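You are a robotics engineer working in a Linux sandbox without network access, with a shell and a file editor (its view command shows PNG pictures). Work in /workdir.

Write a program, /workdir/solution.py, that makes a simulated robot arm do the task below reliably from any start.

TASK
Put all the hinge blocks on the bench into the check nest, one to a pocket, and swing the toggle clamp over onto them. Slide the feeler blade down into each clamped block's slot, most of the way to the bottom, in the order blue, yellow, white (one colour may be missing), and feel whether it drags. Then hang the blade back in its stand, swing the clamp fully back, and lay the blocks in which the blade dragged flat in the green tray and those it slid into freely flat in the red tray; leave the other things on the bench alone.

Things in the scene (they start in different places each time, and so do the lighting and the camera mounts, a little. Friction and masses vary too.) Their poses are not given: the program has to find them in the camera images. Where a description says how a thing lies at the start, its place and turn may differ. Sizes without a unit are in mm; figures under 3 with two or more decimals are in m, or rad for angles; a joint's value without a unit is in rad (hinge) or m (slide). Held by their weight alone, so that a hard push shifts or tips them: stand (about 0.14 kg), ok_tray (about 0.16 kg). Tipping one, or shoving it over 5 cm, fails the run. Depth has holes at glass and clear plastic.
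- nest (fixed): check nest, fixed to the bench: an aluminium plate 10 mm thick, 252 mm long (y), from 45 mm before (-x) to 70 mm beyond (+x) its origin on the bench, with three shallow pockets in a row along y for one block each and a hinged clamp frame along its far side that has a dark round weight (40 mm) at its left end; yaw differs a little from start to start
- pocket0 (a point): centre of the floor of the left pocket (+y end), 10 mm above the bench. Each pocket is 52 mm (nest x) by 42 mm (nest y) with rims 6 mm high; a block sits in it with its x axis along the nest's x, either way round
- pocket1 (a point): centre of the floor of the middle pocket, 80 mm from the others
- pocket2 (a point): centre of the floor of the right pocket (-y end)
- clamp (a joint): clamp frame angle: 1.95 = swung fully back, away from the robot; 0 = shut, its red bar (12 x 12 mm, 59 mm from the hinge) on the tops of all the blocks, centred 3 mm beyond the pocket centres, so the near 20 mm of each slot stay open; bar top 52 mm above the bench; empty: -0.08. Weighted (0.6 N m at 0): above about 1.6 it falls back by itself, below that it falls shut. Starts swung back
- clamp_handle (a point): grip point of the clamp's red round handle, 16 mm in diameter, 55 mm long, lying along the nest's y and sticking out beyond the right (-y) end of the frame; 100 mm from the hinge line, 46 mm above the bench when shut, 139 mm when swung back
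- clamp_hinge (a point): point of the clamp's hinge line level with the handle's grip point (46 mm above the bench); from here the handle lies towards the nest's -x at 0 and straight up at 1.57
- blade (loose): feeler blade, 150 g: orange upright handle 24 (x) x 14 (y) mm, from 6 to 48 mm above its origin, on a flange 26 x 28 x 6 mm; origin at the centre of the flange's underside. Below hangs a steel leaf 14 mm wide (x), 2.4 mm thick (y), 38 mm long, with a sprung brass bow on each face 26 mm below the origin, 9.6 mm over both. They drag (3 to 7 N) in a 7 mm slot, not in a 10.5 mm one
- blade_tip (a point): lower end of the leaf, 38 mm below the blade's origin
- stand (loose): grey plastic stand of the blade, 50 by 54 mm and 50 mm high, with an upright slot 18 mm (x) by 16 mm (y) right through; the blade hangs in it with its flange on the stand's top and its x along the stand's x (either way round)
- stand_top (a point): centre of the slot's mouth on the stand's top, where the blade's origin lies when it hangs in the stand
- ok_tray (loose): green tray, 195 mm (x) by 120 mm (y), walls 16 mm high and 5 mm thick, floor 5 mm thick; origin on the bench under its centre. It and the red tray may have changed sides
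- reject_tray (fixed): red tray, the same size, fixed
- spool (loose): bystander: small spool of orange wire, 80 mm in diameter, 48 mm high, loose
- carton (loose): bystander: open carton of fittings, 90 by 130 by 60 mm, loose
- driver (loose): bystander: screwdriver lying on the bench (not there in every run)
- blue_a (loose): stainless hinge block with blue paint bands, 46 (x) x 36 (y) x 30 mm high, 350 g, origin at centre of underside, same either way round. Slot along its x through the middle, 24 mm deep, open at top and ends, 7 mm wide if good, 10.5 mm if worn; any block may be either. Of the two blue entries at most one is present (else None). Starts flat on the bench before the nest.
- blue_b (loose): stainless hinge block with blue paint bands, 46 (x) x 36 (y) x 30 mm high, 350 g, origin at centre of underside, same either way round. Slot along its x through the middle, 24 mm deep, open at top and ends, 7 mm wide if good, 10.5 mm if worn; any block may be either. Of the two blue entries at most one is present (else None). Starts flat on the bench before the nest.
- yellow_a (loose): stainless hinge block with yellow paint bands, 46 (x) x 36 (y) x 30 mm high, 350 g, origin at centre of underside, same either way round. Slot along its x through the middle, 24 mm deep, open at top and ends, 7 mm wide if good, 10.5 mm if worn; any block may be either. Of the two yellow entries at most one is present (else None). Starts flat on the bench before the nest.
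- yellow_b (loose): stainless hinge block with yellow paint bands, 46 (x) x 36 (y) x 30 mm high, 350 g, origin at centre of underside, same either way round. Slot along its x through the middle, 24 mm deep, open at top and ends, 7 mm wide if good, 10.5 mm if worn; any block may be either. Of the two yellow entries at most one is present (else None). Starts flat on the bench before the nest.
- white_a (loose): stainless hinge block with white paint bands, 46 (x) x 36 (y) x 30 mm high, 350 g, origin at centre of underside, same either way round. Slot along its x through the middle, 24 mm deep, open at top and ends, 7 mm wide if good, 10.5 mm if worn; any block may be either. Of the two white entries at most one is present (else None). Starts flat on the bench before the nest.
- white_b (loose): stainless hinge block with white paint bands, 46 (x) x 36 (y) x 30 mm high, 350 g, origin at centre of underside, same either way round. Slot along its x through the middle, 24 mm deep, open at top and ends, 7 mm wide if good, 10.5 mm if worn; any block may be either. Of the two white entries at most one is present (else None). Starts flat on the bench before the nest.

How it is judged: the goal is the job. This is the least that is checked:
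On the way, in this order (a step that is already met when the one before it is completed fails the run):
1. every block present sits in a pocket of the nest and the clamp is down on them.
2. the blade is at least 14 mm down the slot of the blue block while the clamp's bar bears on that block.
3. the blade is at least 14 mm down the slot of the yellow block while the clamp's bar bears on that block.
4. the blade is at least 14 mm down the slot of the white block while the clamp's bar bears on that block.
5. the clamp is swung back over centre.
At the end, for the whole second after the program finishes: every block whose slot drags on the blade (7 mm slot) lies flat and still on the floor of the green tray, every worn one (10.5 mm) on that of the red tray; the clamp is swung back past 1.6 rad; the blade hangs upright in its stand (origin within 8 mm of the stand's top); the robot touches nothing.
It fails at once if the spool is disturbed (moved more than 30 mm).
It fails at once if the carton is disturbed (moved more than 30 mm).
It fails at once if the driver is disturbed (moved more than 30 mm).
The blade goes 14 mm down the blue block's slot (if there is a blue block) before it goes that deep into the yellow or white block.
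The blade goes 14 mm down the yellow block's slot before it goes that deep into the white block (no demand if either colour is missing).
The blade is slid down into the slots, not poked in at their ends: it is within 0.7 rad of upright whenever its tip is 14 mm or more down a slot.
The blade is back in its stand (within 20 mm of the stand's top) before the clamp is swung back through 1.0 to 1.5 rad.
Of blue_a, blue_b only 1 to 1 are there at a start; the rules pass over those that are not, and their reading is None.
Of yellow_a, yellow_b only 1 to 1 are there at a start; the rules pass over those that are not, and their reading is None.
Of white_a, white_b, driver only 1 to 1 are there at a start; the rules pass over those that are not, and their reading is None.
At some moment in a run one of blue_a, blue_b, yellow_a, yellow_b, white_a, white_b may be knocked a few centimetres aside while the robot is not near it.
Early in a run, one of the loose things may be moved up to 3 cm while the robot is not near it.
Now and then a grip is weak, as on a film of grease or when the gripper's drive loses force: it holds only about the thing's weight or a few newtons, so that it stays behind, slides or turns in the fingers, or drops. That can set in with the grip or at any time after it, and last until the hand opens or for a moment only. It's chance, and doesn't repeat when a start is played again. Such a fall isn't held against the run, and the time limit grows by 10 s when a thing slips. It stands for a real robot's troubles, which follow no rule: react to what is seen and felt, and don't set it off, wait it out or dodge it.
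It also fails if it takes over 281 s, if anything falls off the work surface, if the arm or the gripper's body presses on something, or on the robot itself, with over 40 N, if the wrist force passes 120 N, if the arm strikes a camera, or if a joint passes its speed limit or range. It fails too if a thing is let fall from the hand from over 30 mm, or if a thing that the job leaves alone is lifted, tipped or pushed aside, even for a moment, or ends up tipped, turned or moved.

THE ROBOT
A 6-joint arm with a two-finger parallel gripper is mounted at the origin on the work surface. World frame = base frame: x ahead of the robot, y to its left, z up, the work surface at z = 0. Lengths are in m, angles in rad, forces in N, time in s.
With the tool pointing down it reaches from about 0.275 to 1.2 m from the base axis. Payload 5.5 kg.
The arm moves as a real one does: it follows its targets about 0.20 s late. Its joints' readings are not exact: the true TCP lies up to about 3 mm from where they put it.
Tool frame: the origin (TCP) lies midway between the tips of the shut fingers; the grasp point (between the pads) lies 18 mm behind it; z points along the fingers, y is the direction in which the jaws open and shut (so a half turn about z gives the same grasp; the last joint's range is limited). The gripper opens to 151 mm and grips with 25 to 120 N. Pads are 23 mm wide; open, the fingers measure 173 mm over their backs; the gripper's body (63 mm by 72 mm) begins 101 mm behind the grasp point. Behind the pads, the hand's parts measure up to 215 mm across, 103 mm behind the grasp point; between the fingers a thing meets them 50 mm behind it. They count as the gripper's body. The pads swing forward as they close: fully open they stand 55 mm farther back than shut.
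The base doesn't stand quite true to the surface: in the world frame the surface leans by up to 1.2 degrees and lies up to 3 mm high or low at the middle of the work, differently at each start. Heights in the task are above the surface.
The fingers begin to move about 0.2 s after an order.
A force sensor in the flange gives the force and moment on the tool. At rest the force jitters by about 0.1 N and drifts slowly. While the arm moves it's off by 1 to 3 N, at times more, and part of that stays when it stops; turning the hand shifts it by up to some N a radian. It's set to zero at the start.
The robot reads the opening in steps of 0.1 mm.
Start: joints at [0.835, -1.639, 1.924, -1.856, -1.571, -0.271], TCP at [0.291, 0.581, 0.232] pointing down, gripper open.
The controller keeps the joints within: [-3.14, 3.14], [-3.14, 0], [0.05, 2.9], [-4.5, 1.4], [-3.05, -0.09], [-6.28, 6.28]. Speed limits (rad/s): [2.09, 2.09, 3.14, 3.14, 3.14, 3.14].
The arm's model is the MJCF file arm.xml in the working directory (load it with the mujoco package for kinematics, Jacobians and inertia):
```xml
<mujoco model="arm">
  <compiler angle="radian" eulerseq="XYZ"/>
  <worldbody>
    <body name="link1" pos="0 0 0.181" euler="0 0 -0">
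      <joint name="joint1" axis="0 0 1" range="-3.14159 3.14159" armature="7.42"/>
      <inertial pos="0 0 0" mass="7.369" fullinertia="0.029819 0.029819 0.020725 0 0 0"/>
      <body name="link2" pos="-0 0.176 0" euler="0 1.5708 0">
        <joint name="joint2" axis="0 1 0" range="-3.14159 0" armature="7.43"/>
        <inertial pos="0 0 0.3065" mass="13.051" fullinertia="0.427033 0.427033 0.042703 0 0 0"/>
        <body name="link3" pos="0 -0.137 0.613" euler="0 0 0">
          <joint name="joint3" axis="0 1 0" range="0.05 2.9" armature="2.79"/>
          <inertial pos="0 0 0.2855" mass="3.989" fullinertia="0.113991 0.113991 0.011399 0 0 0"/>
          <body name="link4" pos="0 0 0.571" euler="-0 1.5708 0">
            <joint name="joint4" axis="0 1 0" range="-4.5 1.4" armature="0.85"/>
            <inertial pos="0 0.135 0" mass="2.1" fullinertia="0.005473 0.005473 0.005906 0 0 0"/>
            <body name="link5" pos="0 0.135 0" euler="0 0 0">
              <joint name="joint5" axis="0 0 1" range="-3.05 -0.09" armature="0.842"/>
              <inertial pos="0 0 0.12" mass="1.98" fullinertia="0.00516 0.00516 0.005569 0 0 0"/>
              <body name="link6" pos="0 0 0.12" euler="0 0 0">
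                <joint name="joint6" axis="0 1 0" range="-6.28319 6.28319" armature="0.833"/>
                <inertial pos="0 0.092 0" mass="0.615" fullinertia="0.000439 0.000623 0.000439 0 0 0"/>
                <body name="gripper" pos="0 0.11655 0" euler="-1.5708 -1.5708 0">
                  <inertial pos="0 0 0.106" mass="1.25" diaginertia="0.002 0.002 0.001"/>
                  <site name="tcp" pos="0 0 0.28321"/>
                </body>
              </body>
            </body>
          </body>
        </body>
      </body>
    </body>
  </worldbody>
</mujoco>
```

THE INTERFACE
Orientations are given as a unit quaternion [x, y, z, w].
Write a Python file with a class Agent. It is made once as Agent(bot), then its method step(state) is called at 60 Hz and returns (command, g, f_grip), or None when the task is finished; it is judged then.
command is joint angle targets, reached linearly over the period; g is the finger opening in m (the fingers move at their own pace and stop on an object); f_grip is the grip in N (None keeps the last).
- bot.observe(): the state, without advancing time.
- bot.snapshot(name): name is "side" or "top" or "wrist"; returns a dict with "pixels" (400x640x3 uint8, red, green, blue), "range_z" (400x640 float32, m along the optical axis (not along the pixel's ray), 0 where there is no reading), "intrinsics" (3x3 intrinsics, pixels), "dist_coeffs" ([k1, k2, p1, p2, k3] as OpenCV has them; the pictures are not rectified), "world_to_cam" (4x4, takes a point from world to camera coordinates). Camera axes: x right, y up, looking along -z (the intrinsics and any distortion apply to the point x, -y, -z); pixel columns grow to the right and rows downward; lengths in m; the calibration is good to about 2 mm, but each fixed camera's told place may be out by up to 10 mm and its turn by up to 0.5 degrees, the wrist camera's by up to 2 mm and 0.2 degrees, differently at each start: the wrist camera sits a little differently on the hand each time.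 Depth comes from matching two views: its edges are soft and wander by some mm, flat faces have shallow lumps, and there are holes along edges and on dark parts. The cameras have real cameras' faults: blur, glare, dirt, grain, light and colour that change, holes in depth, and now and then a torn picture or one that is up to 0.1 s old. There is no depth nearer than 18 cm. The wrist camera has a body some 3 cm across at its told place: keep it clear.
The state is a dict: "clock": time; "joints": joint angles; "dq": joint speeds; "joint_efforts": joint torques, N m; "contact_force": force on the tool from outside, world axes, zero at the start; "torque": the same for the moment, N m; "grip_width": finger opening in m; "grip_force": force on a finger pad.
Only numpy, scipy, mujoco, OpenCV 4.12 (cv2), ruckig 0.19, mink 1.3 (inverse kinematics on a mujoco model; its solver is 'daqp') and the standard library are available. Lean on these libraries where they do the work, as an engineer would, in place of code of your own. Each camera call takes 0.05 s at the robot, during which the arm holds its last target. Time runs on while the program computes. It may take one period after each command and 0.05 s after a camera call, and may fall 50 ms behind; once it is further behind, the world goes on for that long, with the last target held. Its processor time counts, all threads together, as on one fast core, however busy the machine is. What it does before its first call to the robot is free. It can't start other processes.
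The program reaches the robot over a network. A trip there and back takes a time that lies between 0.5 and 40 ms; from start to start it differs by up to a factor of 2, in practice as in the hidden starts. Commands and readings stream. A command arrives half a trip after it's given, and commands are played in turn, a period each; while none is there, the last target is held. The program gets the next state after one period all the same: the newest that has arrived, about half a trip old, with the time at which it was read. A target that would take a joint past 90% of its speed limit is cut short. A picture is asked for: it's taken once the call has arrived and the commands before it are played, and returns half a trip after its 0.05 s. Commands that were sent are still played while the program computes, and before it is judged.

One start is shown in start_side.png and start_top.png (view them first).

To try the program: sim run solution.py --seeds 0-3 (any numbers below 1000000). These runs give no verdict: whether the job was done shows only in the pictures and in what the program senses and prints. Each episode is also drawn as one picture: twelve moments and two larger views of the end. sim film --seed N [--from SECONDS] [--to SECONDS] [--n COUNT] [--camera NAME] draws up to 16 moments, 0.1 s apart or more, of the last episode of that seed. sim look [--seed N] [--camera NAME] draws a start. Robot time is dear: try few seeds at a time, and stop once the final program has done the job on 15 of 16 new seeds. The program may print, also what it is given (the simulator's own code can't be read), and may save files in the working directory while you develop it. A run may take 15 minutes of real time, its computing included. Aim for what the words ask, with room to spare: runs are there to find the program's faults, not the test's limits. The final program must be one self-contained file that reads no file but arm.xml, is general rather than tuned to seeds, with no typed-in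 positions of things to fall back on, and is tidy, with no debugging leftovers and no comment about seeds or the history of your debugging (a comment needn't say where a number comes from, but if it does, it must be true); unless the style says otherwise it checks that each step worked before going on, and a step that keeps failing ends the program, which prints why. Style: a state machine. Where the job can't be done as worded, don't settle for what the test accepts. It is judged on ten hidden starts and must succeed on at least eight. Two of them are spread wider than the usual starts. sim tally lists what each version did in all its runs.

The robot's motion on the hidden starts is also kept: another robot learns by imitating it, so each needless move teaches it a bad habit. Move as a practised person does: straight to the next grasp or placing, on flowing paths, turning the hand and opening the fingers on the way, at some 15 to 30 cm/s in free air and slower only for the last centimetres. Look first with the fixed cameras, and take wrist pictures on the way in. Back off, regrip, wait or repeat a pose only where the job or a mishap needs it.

```bash
cd /workdir; ls -la; cat arm.xml | head -5; sim --help; nproc; python -c "import sys; print(sys.version)"; pip list 2>/dev/null
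```

View /workdir/start_side.png

View /workdir/start_top.png

```text
total 680
drwxr-xr-x  3 agent agent   4096 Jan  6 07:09 .
drwxr-xr-x 23 root  root    4096 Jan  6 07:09 ..
-rw-r--r--  1 agent agent   1917 Jan  1  1970 arm.xml
drwxr-xr-x  2 agent agent   4096 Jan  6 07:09 pics
-rw-r--r--  1 agent agent 444237 Jan  1  1970 start_side.png
-rw-r--r--  1 agent agent 232128 Jan  1  1970 start_top.png
<mujoco model="arm">
  <compiler angle="radian" eulerseq="XYZ"/>
  <worldbody>
    <body name="link1" pos="0 0 0.181" euler="0 0 -0">
      <joint name="joint1" axis="0 0 1" range="-3.14159 3.14159" armature="7.42"/>
usage: sim [-h] {run,look,film,tally} ...

positional arguments:
  {run,look,film,tally}

options:
  -h, --help            show this help message and exit
4
3.13.15 (main, Aug  5 2026, 12:25:43) [GCC 15.3.0]
```

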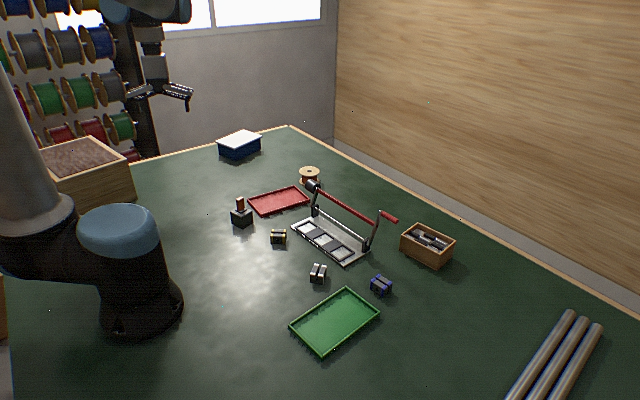

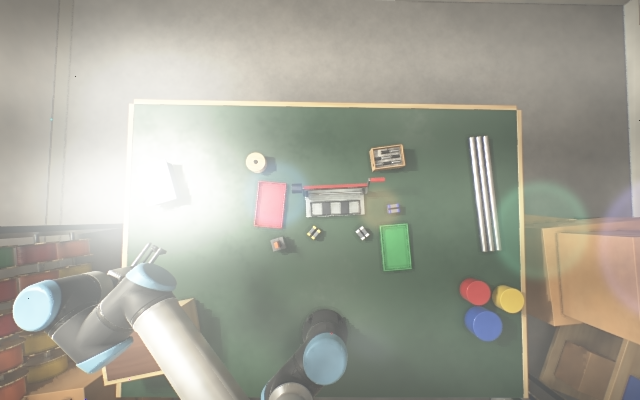

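```bash
cd /workdir; for c in run look film tally; do sim $c --help; done; ls pics; python -c "
import numpy,scipy,mujoco,cv2,ruckig,mink; print(numpy.__version__,scipy.__version__,mujoco.__version__,cv2.__version__)
import matplotlib"; sim tally
```

```text
usage: sim run [-h] [--seeds SEEDS] [--film] program

positional arguments:
  program

options:
  -h, --help     show this help message and exit
  --seeds SEEDS
  --film
usage: sim look [-h] [--seed SEED] [--camera CAMERA]

options:
  -h, --help       show this help message and exit
  --seed SEED
  --camera CAMERA
usage: sim film [-h] [--seed SEED] [--from START] [--to STOP] [--n N]
                [--camera CAMERA]

options:
  -h, --help       show this help message and exit
  --seed SEED
  --from START
  --to STOP
  --n N
  --camera CAMERA
usage: sim tally [-h] [program]

positional arguments:
  program

options:
  -h, --help  show this help message and exit
2.3.5 1.16.1 3.10.0 4.12.0
no runs yet
Traceback (most recent call last):
  File "<string>", line 3, in <module>
    import matplotlib
ModuleNotFoundError: No module named 'matplotlib'
```

```bash
cd /workdir; mkdir -p dev data; cat > dev/cap0.py <<'E'
import numpy as np, pickle, time, os
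class Agent:
    def __init__(s,bot):
        s.bot=bot
    def step(s,st):
        d={n:s.bot.snapshot(n) for n in ('top','side','wrist')}
        d['st']=st
        pickle.dump(d,open('/workdir/data/c0_%d.pk'%int(time.time()*1000),'wb'))
        print(st, os.getcwd())
        for n in ('top','side','wrist'):
            print(n,d[n]['intrinsics'],d[n]['dist_coeffs'],np.linalg.inv(d[n]['world_to_cam']))
        return None
E
time sim run dev/cap0.py --seeds 0-1; ls data pics
```

```bash
cd /workdir; for s in 1 2 3 4; do sim look --seed $s; done; ls pics
```

```text
seed 0: ran (1.57 s)
  peaks (forces smoothed over 0.04 s; joint_speed as a share of its limit): {'wrist_N': 0.03, 'joint_speed': 0.0}
  printed:
    {'clock': 0.0, 'joints': array([ 0.8349881 , -1.63870655,  1.92422269, -1.85629551, -1.57080023,
           -0.27103116]), 'dq': array([ 0.00084578, -0.00046017, -0.00119704, -0.00100238, -0.00055193,
           -0.00027232]), 'joint_efforts': array([-5.29590020e-02, -4.08617134e+01, -4.70934757e+01, -4.49789937e+00,
           -2.94531537e-02,  1.49146558e-03]), 'contact_force': array([0., 0., 0.]), 'torque': array([-5.54962279e-05, -7.80849656e-04,  4.72344078e-04]), 'grip_force': 0.0, 'grip_width': 0.150849} /workdir
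    top [[290.2   0.  323.4]
     [  0.  290.2 203. ]
     [  0.    0.    1. ]] [0. 0. 0. 0. 0.] [[-0.01019408  0.99623399 -0.08610413  0.46584703]
     [-0.99990462 -0.01095819 -0.00840633 -0.00860176]
     [-0.00931822  0.08601023  0.99625068  1.24832813]
     [ 0.          0.          0.          1.        ]]
    side [[386.42222222   0.         321.1       ]
     [  0.         386.56111111 199.57777778]
     [  0.           0.           1.        ]] [ 8.700e-03 -5.664e-02 -3.500e-04  8.000e-05  3.764e-02] [[ 0.77757421  0.33103393 -0.53459787 -0.07174199]
     [-0.62878376  0.40522807 -0.66364237 -0.78549662]
     [-0.00305408  0.85217765  0.52324366  0.72603947]
     [ 0.          0.          0.          1.        ]]
    wrist [[360.33333333   0.         320.33333333]
     [  0.         360.16666667 199.83333333]
     [  0.           0.           1.        ]] [-0.028   0.0185  0.      0.      0.    ] [[ 8.93521224e-01  4.18681241e-01  1.62252400e-01  3.17802079e-01]
     [-4.49020560e-01  8.33628986e-01  3.21625947e-01  6.78388148e-01]
     [-5.99552627e-04 -3.60234273e-01  9.32861677e-01  4.54894071e-01]
     [ 0.00000000e+00  0.00000000e+00  0.00000000e+00  1.00000000e+00]]
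seed 1: ran (1.57 s)
  peaks (forces smoothed over 0.04 s; joint_speed as a share of its limit): {'wrist_N': 0.03, 'joint_speed': 0.0}
  printed:
    {'clock': 0.0, 'joints': array([ 0.83500259, -1.63869316,  1.92420254, -1.85630994, -1.57079623,
           -0.27099267]), 'dq': array([-0.00043253,  0.00028525, -0.00145745,  0.00010359,  0.00188335,
            0.00138452]), 'joint_efforts': array([-8.93402911e-01, -3.92024610e+01, -4.73994558e+01, -4.55971168e+00,
           -3.79737375e-02,  3.43893841e-03]), 'contact_force': array([0., 0., 0.]), 'torque': array([0.00905049, 0.00603331, 0.00341032]), 'grip_force': 0.0, 'grip_width': 0.150849} /workdir
    top [[290.2   0.  323.4]
     [  0.  290.2 203. ]
     [  0.    0.    1. ]] [0. 0. 0. 0. 0.] [[-0.02004702  0.99659838 -0.07993612  0.46391033]
     [-0.99979172 -0.02028864 -0.00221144  0.01876419]
     [-0.00382571  0.07987514  0.99679754  1.26521579]
     [ 0.          0.          0.          1.        ]]
    side [[386.42222222   0.         321.1       ]
     [  0.         386.56111111 199.57777778]
     [  0.           0.           1.        ]] [ 8.700e-03 -5.664e-02 -3.500e-04  8.000e-05  3.764e-02] [[ 0.76368886  0.37834412 -0.52310138 -0.05984895]
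     [-0.64460365  0.40223082 -0.65015114 -0.76262932]
     [-0.03557337  0.83370624  0.55106119  0.75788887]
     [ 0.          0.          0.          1.        ]]
    wrist [[360.33333333   0.         320.33333333]
     [  0.         360.16666667 199.83333333]
     [  0.           0.           1.        ]] [-0.028   0.0185  0.      0.      0.    ] [[ 8.93521271e-01  4.18681186e-01  1.62252281e-01  3.17801561e-01]
     [-4.49020466e-01  8.33629033e-01  3.21625957e-01  6.78388465e-01]
     [-5.99475190e-04 -3.60234229e-01  9.32861695e-01  4.54894044e-01]
     [ 0.00000000e+00  0.00000000e+00  0.00000000e+00  1.00000000e+00]]
2 run
data:
c0_1799219510409.pk
c0_1799219511120.pk

pics:

real	0m16.981s
user	0m0.069s
sys	0m0.029s
```

```text
picture: /workdir/pics/look_1.png
picture: /workdir/pics/look_2.png
picture: /workdir/pics/look_3.png
picture: /workdir/pics/look_4.png
look_1.png
look_2.png
look_3.png
look_4.png
```

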